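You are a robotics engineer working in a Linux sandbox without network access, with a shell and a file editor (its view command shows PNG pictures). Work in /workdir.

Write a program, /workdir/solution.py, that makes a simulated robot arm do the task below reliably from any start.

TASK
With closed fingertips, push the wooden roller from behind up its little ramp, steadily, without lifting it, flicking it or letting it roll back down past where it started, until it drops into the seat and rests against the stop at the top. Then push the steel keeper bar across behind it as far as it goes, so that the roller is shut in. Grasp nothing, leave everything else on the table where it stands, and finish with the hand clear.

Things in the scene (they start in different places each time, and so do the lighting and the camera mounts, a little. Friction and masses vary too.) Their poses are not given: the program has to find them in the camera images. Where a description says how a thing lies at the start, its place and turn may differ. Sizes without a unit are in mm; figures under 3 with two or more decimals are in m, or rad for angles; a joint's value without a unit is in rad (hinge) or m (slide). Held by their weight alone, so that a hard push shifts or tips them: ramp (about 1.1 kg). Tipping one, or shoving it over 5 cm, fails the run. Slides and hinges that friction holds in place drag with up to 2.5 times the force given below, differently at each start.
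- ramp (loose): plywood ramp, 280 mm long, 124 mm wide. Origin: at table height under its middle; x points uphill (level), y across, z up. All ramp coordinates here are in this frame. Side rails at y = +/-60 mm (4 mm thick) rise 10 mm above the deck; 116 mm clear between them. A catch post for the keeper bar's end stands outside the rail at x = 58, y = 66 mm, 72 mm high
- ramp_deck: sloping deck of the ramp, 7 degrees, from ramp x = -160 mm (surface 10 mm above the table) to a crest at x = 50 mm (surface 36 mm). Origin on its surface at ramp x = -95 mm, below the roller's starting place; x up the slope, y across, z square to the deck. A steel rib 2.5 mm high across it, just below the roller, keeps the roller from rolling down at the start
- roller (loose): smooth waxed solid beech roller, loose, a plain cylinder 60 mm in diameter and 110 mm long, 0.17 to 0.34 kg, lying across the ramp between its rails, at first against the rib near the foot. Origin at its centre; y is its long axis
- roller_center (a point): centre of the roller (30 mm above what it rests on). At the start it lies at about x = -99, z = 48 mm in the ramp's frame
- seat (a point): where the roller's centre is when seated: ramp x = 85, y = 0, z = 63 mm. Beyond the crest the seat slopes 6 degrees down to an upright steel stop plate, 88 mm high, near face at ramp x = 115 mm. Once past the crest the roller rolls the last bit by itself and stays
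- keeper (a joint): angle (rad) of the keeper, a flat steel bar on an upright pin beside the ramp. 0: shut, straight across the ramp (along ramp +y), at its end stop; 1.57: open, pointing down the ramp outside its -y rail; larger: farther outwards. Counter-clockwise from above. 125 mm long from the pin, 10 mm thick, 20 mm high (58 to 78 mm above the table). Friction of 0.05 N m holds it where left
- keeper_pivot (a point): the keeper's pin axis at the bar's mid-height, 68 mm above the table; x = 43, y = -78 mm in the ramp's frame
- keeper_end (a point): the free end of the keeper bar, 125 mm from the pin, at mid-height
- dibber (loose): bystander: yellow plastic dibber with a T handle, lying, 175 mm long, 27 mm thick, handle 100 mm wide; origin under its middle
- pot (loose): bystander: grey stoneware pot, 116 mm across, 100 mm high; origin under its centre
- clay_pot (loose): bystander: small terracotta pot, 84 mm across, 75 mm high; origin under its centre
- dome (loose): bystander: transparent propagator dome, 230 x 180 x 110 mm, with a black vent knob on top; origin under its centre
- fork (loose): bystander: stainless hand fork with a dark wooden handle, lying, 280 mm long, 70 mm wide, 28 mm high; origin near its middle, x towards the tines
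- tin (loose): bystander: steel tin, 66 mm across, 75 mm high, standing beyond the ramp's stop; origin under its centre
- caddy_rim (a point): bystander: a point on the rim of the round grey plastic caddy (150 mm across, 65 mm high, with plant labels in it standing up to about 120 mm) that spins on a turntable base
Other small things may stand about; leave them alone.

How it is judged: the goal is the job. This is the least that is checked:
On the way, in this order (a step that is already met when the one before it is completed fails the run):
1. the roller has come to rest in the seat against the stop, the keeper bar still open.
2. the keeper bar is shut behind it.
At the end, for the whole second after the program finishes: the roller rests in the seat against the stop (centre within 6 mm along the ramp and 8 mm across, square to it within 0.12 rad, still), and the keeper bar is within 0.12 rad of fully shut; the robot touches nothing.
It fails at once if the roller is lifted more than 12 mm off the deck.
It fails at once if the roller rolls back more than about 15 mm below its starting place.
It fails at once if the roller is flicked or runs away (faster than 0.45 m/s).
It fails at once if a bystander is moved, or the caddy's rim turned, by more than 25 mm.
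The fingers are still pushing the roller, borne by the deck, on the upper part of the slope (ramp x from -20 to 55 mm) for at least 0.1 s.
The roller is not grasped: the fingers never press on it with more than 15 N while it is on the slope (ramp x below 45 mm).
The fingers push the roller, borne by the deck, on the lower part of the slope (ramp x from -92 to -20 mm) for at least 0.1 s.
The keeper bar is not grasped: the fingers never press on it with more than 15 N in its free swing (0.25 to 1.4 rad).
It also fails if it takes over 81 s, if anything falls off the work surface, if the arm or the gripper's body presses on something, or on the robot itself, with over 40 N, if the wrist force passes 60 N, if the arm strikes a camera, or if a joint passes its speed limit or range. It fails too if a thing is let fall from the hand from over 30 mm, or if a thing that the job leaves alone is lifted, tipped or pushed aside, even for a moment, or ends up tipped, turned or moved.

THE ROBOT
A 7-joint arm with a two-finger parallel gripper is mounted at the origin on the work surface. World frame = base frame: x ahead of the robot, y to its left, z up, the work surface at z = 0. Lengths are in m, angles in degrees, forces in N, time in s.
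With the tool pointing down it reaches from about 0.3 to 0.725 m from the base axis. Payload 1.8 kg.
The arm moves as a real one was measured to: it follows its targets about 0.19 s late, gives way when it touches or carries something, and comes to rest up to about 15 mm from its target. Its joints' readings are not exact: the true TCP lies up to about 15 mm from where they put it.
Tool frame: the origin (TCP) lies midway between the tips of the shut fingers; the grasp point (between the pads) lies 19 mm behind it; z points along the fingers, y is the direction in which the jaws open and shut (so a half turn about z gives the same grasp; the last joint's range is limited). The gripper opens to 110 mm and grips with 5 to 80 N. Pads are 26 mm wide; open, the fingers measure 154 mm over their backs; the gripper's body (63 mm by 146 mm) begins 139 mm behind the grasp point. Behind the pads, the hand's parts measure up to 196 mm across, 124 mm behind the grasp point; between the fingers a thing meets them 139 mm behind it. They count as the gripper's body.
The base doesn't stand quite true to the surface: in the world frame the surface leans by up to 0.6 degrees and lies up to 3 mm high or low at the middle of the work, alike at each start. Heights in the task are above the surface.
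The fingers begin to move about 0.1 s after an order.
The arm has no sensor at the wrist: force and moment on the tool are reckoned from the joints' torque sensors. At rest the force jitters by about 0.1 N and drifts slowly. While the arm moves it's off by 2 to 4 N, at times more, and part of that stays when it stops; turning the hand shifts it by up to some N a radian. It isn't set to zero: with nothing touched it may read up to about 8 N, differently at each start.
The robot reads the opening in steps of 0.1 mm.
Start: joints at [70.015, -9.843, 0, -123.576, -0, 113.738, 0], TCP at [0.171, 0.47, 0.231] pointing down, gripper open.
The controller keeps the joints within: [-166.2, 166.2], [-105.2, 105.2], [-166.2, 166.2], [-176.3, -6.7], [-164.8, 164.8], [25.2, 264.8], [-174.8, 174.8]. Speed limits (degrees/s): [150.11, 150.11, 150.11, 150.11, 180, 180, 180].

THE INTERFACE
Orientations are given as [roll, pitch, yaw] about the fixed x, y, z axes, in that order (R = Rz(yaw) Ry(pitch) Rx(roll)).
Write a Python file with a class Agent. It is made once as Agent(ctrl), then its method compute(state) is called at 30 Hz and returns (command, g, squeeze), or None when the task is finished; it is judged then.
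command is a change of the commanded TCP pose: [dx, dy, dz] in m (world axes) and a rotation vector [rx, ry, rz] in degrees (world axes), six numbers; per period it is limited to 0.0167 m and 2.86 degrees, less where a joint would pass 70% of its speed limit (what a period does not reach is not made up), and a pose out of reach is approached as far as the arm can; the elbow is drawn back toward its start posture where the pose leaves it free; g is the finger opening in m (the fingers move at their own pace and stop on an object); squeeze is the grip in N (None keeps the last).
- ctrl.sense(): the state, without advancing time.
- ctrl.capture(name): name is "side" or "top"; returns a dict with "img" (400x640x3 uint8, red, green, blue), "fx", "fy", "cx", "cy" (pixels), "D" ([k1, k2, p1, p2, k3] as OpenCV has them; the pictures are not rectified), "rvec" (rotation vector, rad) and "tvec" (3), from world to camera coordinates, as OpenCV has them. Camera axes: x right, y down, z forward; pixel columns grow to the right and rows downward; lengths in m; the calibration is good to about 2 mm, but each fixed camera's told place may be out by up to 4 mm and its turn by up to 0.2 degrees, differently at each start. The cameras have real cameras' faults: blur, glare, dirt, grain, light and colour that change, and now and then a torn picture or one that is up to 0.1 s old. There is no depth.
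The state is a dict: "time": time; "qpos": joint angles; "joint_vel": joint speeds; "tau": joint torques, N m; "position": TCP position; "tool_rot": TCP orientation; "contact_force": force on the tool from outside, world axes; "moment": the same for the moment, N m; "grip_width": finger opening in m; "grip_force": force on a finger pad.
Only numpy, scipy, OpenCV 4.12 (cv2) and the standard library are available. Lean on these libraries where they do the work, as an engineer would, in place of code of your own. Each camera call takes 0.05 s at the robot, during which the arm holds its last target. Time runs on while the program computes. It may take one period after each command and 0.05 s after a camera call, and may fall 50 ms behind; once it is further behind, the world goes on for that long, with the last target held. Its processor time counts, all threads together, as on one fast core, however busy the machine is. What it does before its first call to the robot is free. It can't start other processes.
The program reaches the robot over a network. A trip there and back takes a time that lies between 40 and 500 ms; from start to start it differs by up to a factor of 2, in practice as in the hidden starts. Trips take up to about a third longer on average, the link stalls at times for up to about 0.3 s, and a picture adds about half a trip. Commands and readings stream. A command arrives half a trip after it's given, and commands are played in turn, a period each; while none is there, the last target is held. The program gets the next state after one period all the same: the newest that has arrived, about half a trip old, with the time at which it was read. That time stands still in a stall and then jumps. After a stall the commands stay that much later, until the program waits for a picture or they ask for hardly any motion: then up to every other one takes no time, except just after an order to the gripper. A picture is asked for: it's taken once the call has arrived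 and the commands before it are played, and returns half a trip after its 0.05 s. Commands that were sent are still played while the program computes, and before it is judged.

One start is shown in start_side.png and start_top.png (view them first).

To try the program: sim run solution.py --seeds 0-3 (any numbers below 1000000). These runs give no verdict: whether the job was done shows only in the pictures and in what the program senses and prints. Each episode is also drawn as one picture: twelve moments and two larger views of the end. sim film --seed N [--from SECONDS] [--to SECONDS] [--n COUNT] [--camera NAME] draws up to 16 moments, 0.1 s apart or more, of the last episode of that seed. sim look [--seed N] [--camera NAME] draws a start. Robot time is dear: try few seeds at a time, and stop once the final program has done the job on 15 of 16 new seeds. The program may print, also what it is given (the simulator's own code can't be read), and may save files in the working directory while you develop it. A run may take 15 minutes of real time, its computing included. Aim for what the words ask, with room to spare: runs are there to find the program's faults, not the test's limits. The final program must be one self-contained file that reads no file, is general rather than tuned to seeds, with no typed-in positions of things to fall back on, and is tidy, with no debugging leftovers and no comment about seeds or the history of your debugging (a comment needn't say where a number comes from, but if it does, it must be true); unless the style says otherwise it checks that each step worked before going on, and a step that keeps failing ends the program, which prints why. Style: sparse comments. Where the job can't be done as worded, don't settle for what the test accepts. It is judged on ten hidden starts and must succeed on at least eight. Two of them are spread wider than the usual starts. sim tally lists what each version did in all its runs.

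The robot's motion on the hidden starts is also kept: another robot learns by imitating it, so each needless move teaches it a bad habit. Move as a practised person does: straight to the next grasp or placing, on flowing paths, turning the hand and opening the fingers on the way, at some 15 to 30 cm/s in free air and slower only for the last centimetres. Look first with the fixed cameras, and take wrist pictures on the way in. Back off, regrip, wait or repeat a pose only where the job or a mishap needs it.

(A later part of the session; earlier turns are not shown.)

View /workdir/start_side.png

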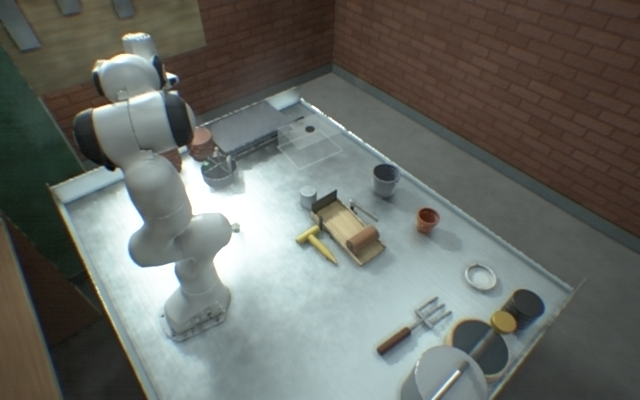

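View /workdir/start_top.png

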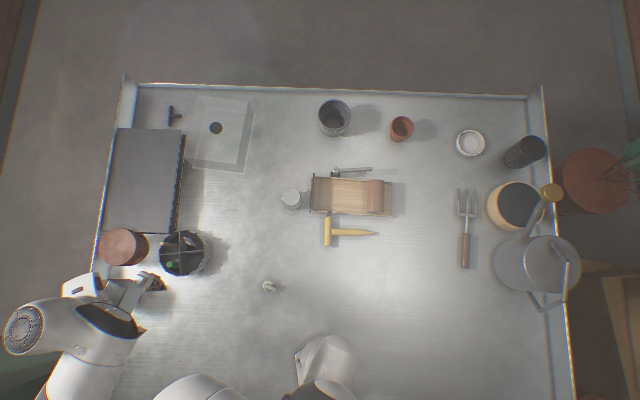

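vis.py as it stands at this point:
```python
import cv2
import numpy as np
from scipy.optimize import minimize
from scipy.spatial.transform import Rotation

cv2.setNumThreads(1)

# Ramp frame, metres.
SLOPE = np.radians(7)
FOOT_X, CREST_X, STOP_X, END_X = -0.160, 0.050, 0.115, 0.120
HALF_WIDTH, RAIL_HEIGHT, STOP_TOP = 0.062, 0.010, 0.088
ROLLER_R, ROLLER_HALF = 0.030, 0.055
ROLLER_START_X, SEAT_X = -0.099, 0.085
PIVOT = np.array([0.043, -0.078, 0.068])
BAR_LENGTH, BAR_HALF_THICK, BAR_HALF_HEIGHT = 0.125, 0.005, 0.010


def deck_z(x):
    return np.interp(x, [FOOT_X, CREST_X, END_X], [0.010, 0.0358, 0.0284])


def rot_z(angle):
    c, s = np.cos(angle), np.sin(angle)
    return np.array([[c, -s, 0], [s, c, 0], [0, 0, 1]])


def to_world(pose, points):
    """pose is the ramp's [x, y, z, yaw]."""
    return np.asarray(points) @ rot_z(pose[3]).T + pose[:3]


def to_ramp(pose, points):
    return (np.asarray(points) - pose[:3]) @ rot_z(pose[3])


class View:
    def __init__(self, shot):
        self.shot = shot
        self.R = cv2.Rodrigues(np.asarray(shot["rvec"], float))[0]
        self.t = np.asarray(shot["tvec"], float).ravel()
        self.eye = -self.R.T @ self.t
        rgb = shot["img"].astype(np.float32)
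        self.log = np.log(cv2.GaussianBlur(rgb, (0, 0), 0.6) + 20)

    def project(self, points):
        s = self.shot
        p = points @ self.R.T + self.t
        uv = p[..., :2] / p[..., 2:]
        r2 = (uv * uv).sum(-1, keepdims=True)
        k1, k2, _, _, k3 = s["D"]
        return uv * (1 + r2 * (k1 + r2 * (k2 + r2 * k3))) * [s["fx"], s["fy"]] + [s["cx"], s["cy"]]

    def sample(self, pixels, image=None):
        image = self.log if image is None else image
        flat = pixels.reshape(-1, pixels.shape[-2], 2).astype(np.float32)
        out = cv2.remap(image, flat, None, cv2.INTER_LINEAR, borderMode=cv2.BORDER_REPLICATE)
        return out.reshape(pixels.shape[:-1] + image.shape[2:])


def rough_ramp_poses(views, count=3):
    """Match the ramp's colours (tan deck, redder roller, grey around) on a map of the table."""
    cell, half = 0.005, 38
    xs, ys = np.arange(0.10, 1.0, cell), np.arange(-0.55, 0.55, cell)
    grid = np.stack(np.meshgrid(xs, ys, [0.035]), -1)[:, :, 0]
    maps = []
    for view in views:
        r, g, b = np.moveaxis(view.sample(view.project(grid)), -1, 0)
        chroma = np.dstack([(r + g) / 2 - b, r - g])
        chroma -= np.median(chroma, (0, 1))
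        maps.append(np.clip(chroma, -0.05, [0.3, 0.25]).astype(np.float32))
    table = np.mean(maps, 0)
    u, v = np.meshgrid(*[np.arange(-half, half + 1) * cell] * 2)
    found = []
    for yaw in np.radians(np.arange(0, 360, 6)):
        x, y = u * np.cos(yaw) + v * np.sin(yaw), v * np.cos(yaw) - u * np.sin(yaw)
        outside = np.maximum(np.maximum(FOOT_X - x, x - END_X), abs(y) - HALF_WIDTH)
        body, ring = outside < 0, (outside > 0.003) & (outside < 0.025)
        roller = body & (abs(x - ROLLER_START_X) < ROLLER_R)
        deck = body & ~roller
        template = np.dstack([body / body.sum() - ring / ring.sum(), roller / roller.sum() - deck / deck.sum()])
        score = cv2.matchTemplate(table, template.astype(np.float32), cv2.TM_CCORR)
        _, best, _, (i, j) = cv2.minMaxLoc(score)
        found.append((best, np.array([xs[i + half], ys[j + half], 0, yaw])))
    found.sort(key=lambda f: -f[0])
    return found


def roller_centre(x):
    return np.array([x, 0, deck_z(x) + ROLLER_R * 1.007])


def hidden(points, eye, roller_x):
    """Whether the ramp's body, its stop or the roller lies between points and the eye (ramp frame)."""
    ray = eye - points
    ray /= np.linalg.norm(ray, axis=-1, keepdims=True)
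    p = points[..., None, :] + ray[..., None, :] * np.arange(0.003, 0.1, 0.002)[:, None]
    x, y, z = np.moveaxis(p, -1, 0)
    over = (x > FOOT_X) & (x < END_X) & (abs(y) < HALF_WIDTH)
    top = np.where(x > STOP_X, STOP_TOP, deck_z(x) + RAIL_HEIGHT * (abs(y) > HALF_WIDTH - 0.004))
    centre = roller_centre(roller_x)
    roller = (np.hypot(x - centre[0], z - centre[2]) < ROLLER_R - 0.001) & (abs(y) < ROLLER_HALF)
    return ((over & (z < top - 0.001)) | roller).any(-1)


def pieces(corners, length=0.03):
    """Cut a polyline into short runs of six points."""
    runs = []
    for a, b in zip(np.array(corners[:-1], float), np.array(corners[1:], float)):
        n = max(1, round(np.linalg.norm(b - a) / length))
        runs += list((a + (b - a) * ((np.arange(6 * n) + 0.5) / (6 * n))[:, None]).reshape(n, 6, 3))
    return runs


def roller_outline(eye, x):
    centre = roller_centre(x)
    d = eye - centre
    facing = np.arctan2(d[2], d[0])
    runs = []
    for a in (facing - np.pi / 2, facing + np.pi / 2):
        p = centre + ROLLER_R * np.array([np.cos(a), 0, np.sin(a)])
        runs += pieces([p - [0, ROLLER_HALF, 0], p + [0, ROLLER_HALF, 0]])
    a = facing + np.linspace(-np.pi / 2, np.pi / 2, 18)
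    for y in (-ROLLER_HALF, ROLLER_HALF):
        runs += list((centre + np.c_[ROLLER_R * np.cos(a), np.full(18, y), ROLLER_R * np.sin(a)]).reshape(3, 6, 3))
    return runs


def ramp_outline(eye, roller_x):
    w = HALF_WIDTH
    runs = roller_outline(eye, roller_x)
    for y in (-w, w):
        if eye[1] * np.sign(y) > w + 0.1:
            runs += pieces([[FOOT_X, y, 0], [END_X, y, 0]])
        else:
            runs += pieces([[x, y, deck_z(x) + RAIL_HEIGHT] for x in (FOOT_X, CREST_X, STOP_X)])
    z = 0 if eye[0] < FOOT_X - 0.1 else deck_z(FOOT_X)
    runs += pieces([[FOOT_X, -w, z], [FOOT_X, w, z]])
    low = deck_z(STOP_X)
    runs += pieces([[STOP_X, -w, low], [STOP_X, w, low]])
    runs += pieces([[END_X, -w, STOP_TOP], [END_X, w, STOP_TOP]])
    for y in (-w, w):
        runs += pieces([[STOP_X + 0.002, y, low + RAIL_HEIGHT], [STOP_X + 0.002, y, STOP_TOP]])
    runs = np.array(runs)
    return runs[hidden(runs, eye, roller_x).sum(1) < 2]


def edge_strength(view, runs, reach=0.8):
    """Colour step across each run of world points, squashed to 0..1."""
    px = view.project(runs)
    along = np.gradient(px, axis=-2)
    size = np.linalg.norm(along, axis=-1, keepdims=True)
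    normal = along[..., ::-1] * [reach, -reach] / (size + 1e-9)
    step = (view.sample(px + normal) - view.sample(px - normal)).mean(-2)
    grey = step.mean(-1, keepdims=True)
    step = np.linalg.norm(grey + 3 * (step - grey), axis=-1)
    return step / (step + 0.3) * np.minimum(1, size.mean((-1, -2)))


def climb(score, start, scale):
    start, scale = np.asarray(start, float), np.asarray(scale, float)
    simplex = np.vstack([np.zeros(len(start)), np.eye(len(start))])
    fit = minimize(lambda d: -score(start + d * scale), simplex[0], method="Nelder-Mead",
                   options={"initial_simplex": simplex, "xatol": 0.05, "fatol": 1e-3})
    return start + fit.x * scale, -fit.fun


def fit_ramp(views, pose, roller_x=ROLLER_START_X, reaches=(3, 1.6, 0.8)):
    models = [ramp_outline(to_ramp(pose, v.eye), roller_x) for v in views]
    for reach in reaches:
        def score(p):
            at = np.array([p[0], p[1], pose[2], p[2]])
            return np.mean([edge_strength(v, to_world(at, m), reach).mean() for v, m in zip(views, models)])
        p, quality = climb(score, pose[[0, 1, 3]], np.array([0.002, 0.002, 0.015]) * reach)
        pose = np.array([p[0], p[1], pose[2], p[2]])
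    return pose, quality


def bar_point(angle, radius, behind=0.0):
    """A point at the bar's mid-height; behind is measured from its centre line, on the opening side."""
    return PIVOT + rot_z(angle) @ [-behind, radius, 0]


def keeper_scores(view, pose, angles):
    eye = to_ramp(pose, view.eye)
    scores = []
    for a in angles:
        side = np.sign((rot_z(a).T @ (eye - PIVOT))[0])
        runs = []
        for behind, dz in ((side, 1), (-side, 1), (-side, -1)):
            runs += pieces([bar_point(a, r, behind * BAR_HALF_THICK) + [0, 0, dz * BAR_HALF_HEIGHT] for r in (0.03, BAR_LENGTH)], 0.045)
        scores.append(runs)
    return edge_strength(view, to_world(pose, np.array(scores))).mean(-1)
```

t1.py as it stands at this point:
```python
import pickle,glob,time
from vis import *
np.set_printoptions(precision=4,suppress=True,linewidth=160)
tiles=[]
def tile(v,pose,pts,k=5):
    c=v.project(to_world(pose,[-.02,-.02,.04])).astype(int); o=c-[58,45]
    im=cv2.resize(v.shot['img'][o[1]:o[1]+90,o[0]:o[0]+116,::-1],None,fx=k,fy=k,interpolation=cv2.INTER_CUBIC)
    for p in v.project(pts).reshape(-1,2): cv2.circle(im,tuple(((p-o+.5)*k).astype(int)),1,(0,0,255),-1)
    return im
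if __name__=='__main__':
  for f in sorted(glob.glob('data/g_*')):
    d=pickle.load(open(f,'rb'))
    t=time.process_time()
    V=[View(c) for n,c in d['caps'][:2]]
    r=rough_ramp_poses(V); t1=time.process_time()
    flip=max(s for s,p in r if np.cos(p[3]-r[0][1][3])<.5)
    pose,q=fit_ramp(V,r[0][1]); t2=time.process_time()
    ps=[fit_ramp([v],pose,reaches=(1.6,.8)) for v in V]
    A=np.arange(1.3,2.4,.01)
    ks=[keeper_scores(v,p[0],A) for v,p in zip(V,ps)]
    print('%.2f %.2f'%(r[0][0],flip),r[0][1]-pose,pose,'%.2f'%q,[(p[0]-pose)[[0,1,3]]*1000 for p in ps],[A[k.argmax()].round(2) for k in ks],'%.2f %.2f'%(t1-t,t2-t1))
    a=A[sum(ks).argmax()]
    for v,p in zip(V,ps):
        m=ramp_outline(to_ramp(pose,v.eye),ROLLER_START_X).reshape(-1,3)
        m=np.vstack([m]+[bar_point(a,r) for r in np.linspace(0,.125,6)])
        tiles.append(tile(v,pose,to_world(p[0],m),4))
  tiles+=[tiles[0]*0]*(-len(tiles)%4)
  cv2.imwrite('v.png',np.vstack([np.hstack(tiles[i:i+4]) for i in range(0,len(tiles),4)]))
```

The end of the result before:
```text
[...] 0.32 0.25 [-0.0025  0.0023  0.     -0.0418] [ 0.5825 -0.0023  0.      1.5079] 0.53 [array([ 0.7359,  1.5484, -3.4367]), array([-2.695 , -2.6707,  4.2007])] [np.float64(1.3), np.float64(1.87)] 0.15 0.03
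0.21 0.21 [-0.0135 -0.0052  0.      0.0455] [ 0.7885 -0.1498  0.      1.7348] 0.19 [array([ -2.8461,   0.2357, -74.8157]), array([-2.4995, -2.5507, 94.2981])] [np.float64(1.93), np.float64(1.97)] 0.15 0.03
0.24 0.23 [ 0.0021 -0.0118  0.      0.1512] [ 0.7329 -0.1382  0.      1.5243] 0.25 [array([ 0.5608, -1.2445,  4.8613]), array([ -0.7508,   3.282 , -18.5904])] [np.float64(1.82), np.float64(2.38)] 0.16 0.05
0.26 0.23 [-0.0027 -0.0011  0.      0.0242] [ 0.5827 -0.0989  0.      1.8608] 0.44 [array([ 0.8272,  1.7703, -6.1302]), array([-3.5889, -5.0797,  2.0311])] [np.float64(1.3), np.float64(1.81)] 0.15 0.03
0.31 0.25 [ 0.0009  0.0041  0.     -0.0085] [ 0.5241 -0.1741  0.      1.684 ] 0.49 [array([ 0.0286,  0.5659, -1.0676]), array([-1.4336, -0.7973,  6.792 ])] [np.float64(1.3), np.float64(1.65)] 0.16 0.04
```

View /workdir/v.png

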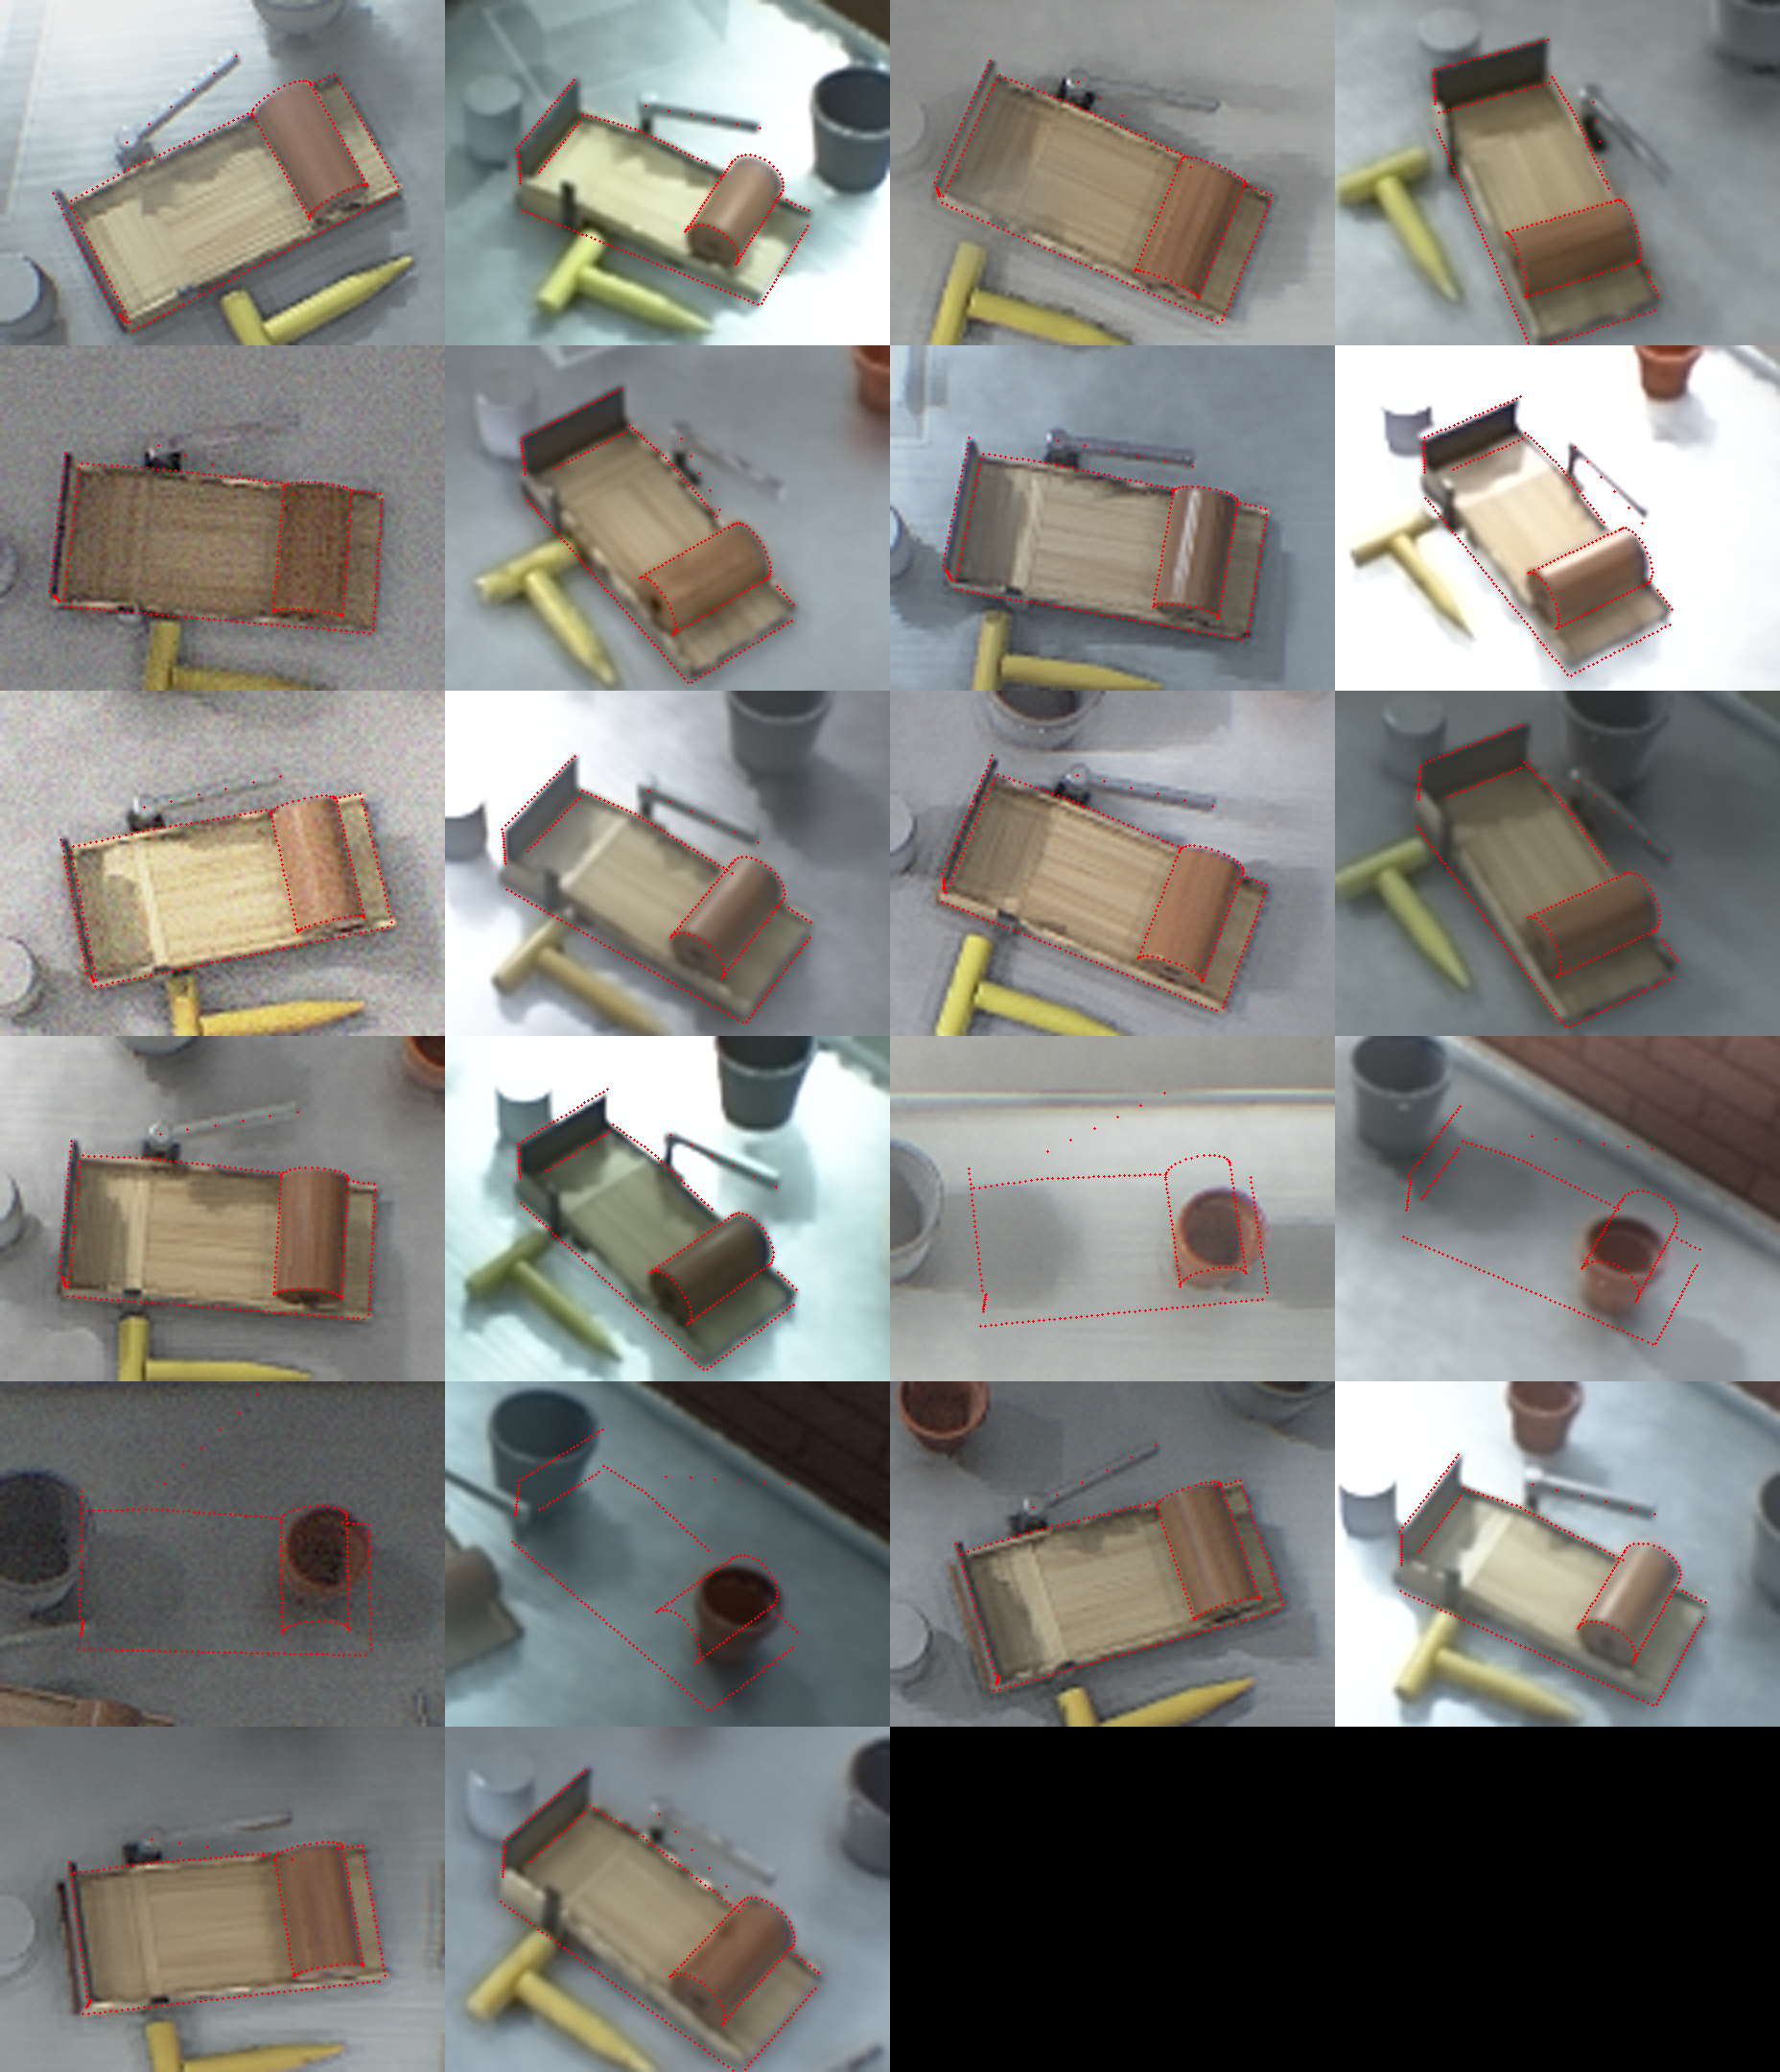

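```bash
cd /workdir; python3 - <<'E'
s=open('vis.py').read()
a=s.index('def rough_ramp_poses'); b=s.index('def roller_centre')
s=s[:a]+'''def rough_ramp_poses(views, count=4):
    """Best places for a ramp-sized patch of wood colour on a map of the table."""
    cell, half = 0.005, 38
    xs, ys = np.arange(0.10, 1.0, cell), np.arange(-0.60, 0.60, cell)
    grid = np.stack(np.meshgrid(xs, ys, [0.030]), -1)[:, :, 0]
    maps = []
    for view in views:
        r, g, b = np.moveaxis(view.sample(view.project(grid)), -1, 0)
        warm = r - b
        warm -= cv2.resize(median_filter(warm[::6, ::6], 13), warm.shape[::-1])
        maps.append(np.clip(warm, 0, 0.25))
    table = np.mean(maps, 0)
    u, v = np.meshgrid(*[np.arange(-half, half + 1) * cell] * 2)
    middle = (FOOT_X + END_X) / 2
    found = []
    for yaw in np.radians(np.arange(0, 180, 4)):
        x, y = u * np.cos(yaw) + v * np.sin(yaw), v * np.cos(yaw) - u * np.sin(yaw)
        outside = np.maximum(abs(x) - (END_X - middle), abs(y) - HALF_WIDTH)
        body, ring = outside < 0, (outside > 0.003) & (outside < 0.025)
        template = (body / body.sum() - ring / ring.sum()).astype(np.float32)
        _, best, _, (i, j) = cv2.minMaxLoc(cv2.matchTemplate(table, template, cv2.TM_CCORR))
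        found.append((best, xs[i + half], ys[j + half], yaw))
    return [np.array([x - middle * np.cos(a), y - middle * np.sin(a), 0, a])
            for _, x, y, yaw in sorted(found, reverse=True)[:count] for a in (yaw, yaw - np.pi)]


'''+s[b:]
s=s.replace("from scipy.optimize","from scipy.ndimage import median_filter\nfrom scipy.optimize").replace('count=4','count=3')
s+='''

def find_ramp(views):
    return max((fit_ramp(views, pose) for pose in rough_ramp_poses(views)), key=lambda fit: fit[1])
'''
open('vis.py','w').write(s)
t=open('t1.py').read()
t=t.replace("    flip=max(s for s,p in r if np.cos(p[3]-r[0][1][3])<.5)\n","    fs=[fit_ramp(V,p) for p in r]\n").replace("fit_ramp(V,r[0][1])","max(fs,key=lambda f:f[1])").replace("'%.2f %.2f'%(r[0][0],flip),r[0][1]-pose","np.round([f[1] for f in fs],2)").replace("1.3,2.4","1.5,2.4").replace("A[k.argmax()].round(2)","'%.2f %.2f/%.2f'%(A[k.argmax()],k.max(),np.median(k))")
open('t1.py','w').write(t)
E
python3 t1.py
cat > exp_tail.py <<'E'

import pickle, time
DT=1/30
class Agent:
    def __init__(s, ctrl):
        s.c=ctrl; s.gen=None; s.log=[]; s.caps=[]
    def compute(s, st):
        s.st=st
        if s.gen is None:
            s.p=np.array(st['position']); s.yaw=np.radians(st['tool_rot'][2]); s.gen=s.job()
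        r=next(s.gen,None)
        s.log.append((dict(st),s.p.copy(),s.yaw))
        if r is None:
            pickle.dump(dict(log=s.log,caps=s.caps,pose=s.pose),open('/workdir/data/e_%d.pkl'%int(time.time()*1000),'wb'))
        return r
    def step(s,p,yaw):
        d=p-s.p; dy=yaw-s.yaw; s.p=p.copy(); s.yaw=yaw
        return (list(d)+[0,0,np.degrees(dy)],0.0,20)
    def move(s,p,T,yaw=None):
        p0,y0=s.p.copy(),s.yaw; yaw=y0 if yaw is None else yaw
        for u in np.linspace(0,1,int(T*30)+1)[1:]:
            u=u*u*(3-2*u); yield s.step(p0+(p-p0)*u,y0+(yaw-y0)*u)
    def snap(s,tag):
        for i in range(20): yield s.step(s.p,s.yaw)
        for n in('top','side'): s.caps.append((tag,n,s.c.capture(n),dict(s.c.sense())))
        print(tag,(s.st['position']-s.p).round(4),s.st['tool_rot'].round(1),s.st['contact_force'].round(1),s.st['grip_width'])
    def job(s):
        for n in('top','side'): s.caps.append(('start',n,s.c.capture(n),dict(s.c.sense())))
        V=[View(c[2]) for c in s.caps]
        s.pose,q=find_ramp(V); W=lambda p:to_world(s.pose,p)
        yield from s.move(W([-.17,0,.11]),3.2,s.pose[3])
        yield from s.snap('hover')
        yield from s.move(W([-.17,0,.032]),1)
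        yield from s.snap('low')
        yield from s.move(W([.017,0,.052]),3.5)
        yield from s.snap('top')
        yield from s.move(W([-.02,0,.11]),.8)
        yield from s.move(W([-.03,-.15,.11]),1)
        yield from s.snap('keeper')
        yield from s.move(W([-.03,-.1,.11]),1.5,s.yaw+1.0)
        yield from s.snap('turned')
E
cat vis.py exp_tail.py > exp.py; sim run exp.py --seeds 1-2
```

```text
[0.48 0.36 0.48 0.36 0.48 0.36] [0.5814 0.1134 0.     1.9452] 0.48 [array([ 1.9632,  3.9284, -9.2652]), array([ -0.4941,  -5.0061, -11.9735])] ['1.72 0.48/0.16', '1.78 0.56/0.31'] 0.03 0.21
[0.44 0.36 0.44 0.36 0.44 0.36] [ 0.476 -0.03   0.     1.168] 0.44 [array([0.9873, 1.0952, 3.2384]), array([ -6.5863,  -4.475 , -10.3521])] ['1.81 0.24/0.15', '1.50 0.31/0.17'] 0.03 0.22
[0.51 0.39 0.51 0.39 0.51 0.39] [0.4579 0.0606 0.     1.4625] 0.51 [array([ 0.5079, -0.1131, -0.3808]), array([-0.6056,  0.3477,  0.0376])] ['1.83 0.21/0.12', '1.50 0.22/0.14'] 0.03 0.22
[0.47 0.37 0.47 0.37 0.48 0.37] [0.5721 0.0483 0.     1.3891] 0.48 [array([ 0.8634,  0.7685, -0.8813]), array([-2.2883, -1.8965, -2.8211])] ['1.60 0.46/0.10', '1.68 0.30/0.05'] 0.03 0.22
[0.45 0.34 0.44 0.34 0.45 0.33] [ 0.4989 -0.01    0.      1.8061] 0.45 [array([  4.4572,   0.8269, -20.4303]), array([ -8.6978,  -2.3123, -23.9031])] ['1.60 0.34/0.12', '1.62 0.48/0.22'] 0.03 0.24
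[0.45 0.33 0.45 0.33 0.45 0.33] [ 0.6022 -0.0937  0.      1.2792] 0.45 [array([-0.2073, -0.1784, -1.0224]), array([ 4.188 , -0.158 ,  9.2163])] ['1.73 0.51/0.23', '1.68 0.27/0.15'] 0.03 0.24
[0.53 0.37 0.53 0.37 0.53 0.35] [ 0.5823 -0.0023  0.      1.5096] 0.53 [array([ 0.879 ,  1.3843, -3.4684]), array([-2.7106, -2.5287,  4.1367])] ['1.83 0.30/0.14', '1.88 0.53/0.35'] 0.03 0.23
[0.36 0.28 0.37 0.28 0.36 0.28] [0.4583 0.0976 0.     1.1872] 0.37 [array([-1.6051, -0.2144, -3.4778]), array([ 5.5151,  0.3773, 11.2937])] ['1.77 0.15/0.09', '1.93 0.46/0.31'] 0.03 0.22
[0.37 0.29 0.37 0.29 0.37 0.29] [0.5666 0.0609 0.     1.3735] 0.37 [array([ 5.2888,  2.0007, -2.5413]), array([-6.7721, -3.8878, -7.8256])] ['2.05 0.38/0.28', '1.94 0.55/0.32'] 0.03 0.24
[0.44 0.35 0.44 0.35 0.44 0.35] [ 0.5827 -0.099   0.      1.86  ] 0.44 [array([ 0.6974,  1.8011, -4.7714]), array([-3.4432, -4.8528,  4.8671])] ['1.77 0.29/0.09', '1.80 0.49/0.27'] 0.03 0.22
[0.49 0.38 0.49 0.38 0.49 0.38] [ 0.5238 -0.1739  0.      1.6844] 0.49 [array([0.2338, 0.4151, 0.216 ]), array([-1.1912, -1.1715,  8.0662])] ['1.61 0.27/0.04', '1.65 0.27/0.11'] 0.03 0.22
seed 1: ran (18.07 s, 0.28 s of it while the program computed)
  peaks (forces smoothed over 0.04 s; joint_speed as a share of its limit): {'wrist_N': 1.63, 'joint_speed': 0.41}
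  printed:
    hover [ 0.0021  0.0024 -0.0005] [178.8   0.2 111. ] [ 0.2 -2.  -2.2] 0.000505
    low [-0.0024  0.0025  0.0005] [-179.7   -0.9  111.9] [ 0.6 -1.2 -1.5] 0.000505
    top [ 0.0024  0.0009 -0.0015] [-179.4   -1.   111.8] [ 2.7 -1.3 -1.1] 0.000505
    keeper [0.0004 0.0005 0.0005] [178.9  -0.6 112.1] [ 1.9 -0.9 -2.3] 0.000505
    turned [ 0.001   0.0025 -0.0012] [179.8  -0.9 167.9] [-0.2  0.2 -0.8] 0.000505
seed 2: ran (18.44 s, 0.28 s of it while the program computed)
  peaks (forces smoothed over 0.04 s; joint_speed as a share of its limit): {'wrist_N': 1.69, 'joint_speed': 0.3}
  printed:
    hover [-0.0045  0.0013  0.0022] [-179.9    0.3   70.4] [ 1.7 -0.7 -3.1] 0.000505
    low [-0.002  -0.001   0.0025] [-179.6    0.6   70.4] [ 0.4 -1.9 -4.8] 0.000505
    top [ 0.0035 -0.0058  0.0013] [ 1.784e+02 -1.000e-01  7.160e+01] [ 0.5 -1.7 -4.7] 0.000505
    keeper [ 0.0026 -0.0039 -0.0002] [178.5   0.5  70.2] [ 0.9 -1.1 -5.9] 0.000505
    turned [ 0.0032  0.0004 -0.0013] [-179.5   -0.4  127.2] [ 1.1 -0.4 -4.9] 0.000505
seed 1 drawn, picture: /workdir/pics/film_13_1.png
seed 2 drawn, picture: /workdir/pics/film_13_2.png
2 run
```

View /workdir/pics/film_13_1.png

```bash
cd /workdir; cat > t2.py <<'E'
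import pickle,glob
from vis import *
rows=[]
for f in sorted(glob.glob('data/e_*')):
    d=pickle.load(open(f,'rb'))
    for cam in('top','side'):
        r=[]
        for tag,n,c,st in d['caps'][2:]:
            if n!=cam: continue
            v=View(c);k=4
            p=v.project(st['position']);o=p.astype(int)-[48,65]
            im=cv2.resize(c['img'][o[1]:o[1]+100,o[0]:o[0]+96,::-1],None,fx=k,fy=k,interpolation=cv2.INTER_CUBIC)
            cv2.circle(im,tuple(((p-o+.5)*k).astype(int)),2,(0,0,255),-1)
            r.append(im)
        rows.append(np.hstack(r))
cv2.imwrite('v.png',np.vstack(rows))
E
python3 t2.py
```

View /workdir/v.png

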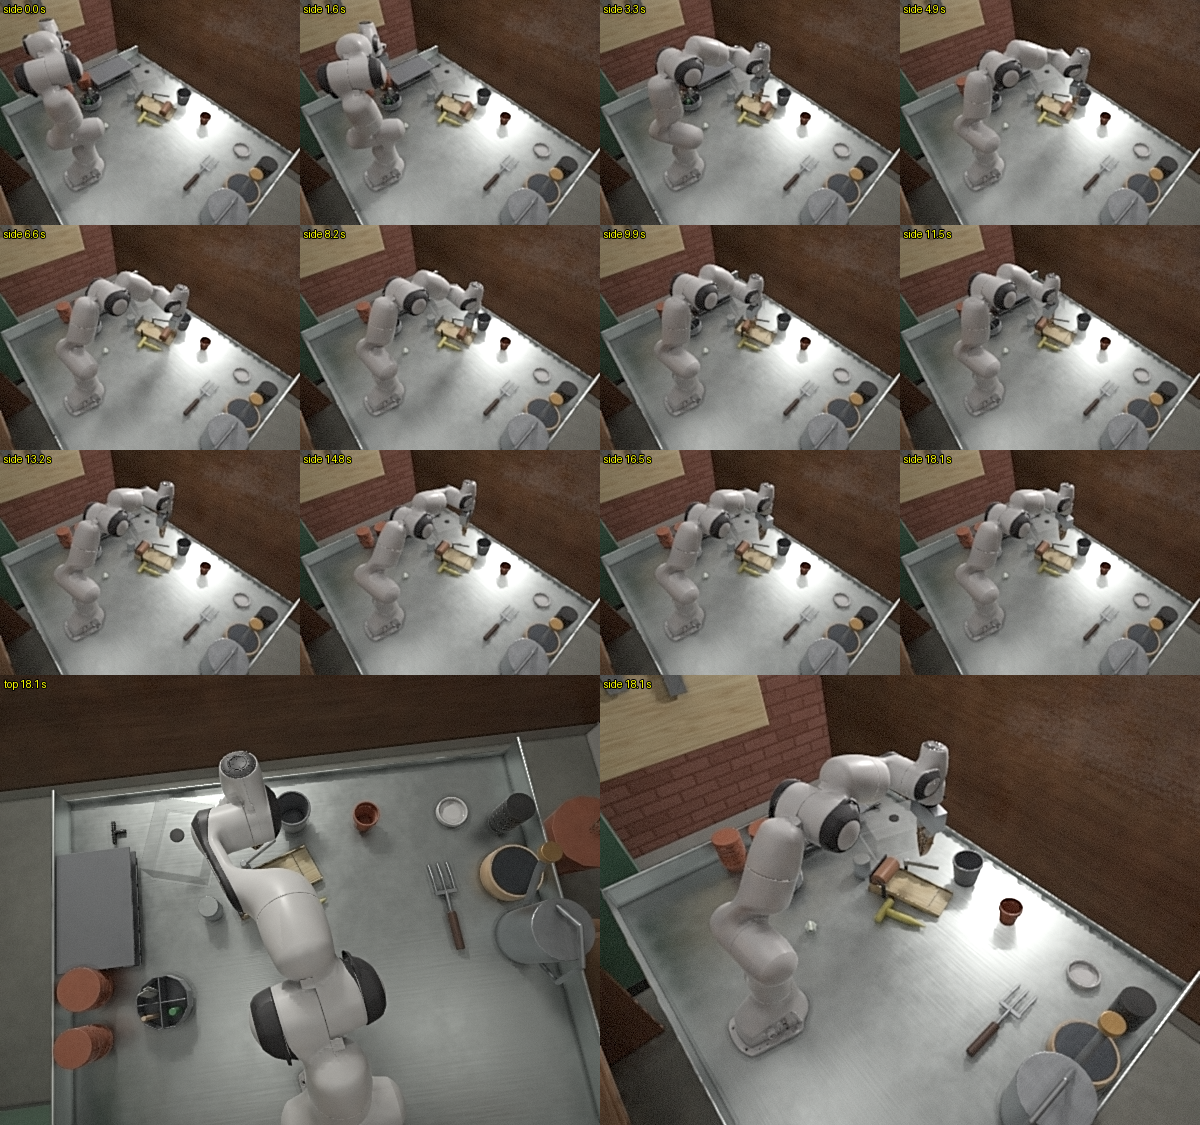

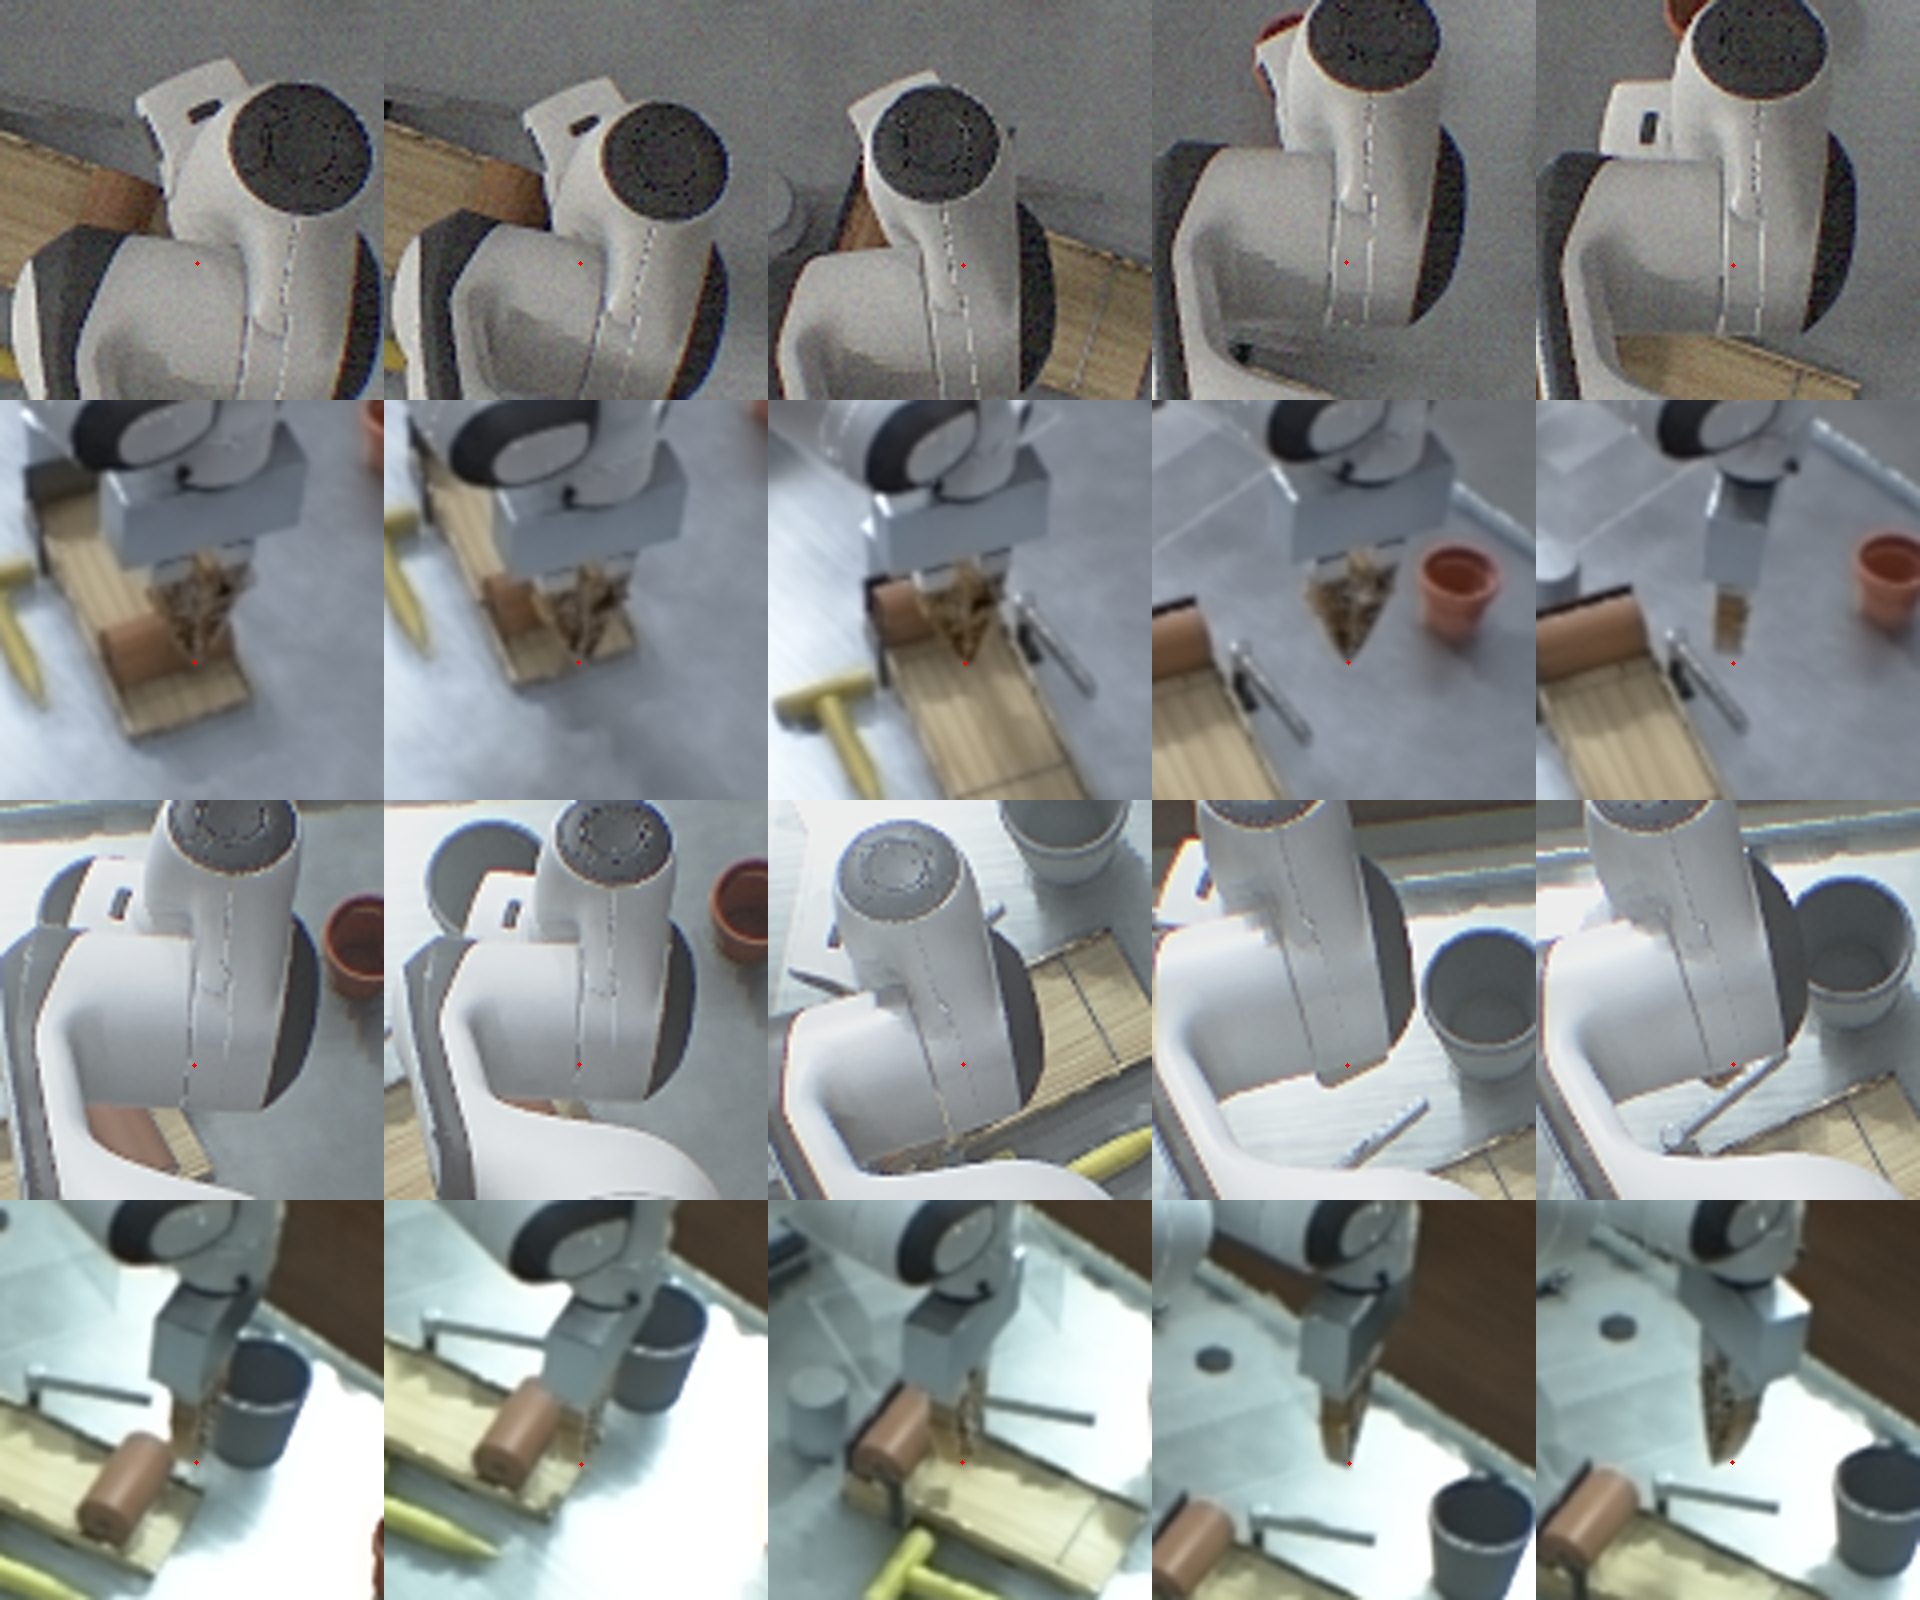

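```bash
cd /workdir; cat > plot.py <<'E'
import numpy as np,cv2
def plot(t,Y,title,w=900,h=260,lim=None):
    im=np.full((h,w,3),255,np.uint8);Y=np.array(Y);Y=Y.reshape(len(t),-1)
    lo,hi=lim or (Y.min(),Y.max())
    X=((t-t[0])/(t[-1]-t[0])*(w-50)+45)
    f=lambda y:(h-15-(y-lo)/(hi-lo+1e-9)*(h-35))
    st=min([s for s in(.1,.2,.5,1,2,5,10,20,50,100) if (hi-lo)/s<13])
    for y in np.arange(np.ceil(lo/st)*st,hi,st):
        cv2.line(im,(45,int(f(y))),(w,int(f(y))),(220,)*3);cv2.putText(im,'%g'%round(y,2),(2,int(f(y))+4),0,.4,(0,0,0))
    for s in np.arange(np.ceil(t[0]),t[-1]):
        x=int(np.interp(s,[t[0],t[-1]],[45,w-5]));cv2.line(im,(x,20),(x,h-15),(220,)*3);cv2.putText(im,'%d'%s,(x,h-3),0,.4,(0,0,0))
    for i in range(Y.shape[1]): cv2.polylines(im,[np.c_[X,f(Y[:,i])].astype(np.int32)],False,[(0,0,255),(0,160,0),(255,0,0),(0,0,0),(200,0,200),(0,160,200),(150,150,0)][i],1,cv2.LINE_AA)
    cv2.putText(im,title,(50,14),0,.5,(0,0,0));return im
E
cat > t3.py <<'E'
import pickle,glob,sys
from vis import *
from plot import plot
cols=[]
for f in sorted(glob.glob('data/e_*'))[-2:]:
    d=pickle.load(open(f,'rb'));L=d['log'];pose=d['pose'];R=rot_z(pose[3])
    t=np.array([l[0]['time'] for l in L]);P=to_ramp(pose,[l[0]['position'] for l in L])*1e3;C=to_ramp(pose,[l[1] for l in L])*1e3
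    F=np.array([l[0]['contact_force'] for l in L])@R;M=np.array([l[0]['moment'] for l in L])@R
    Cd=np.vstack([C[:1]]*10+[C[:-10]])
    cols.append(np.vstack([plot(t,np.c_[P,C],'pos',lim=(-200,150)),plot(t,P-Cd,'err vs 10-step delayed',lim=(-15,15)),plot(t,F-F[0],'F'),plot(t,M-M[0],'M')]))
cv2.imwrite('v.png',np.hstack(cols))
E
python3 t3.py
```

View /workdir/v.png

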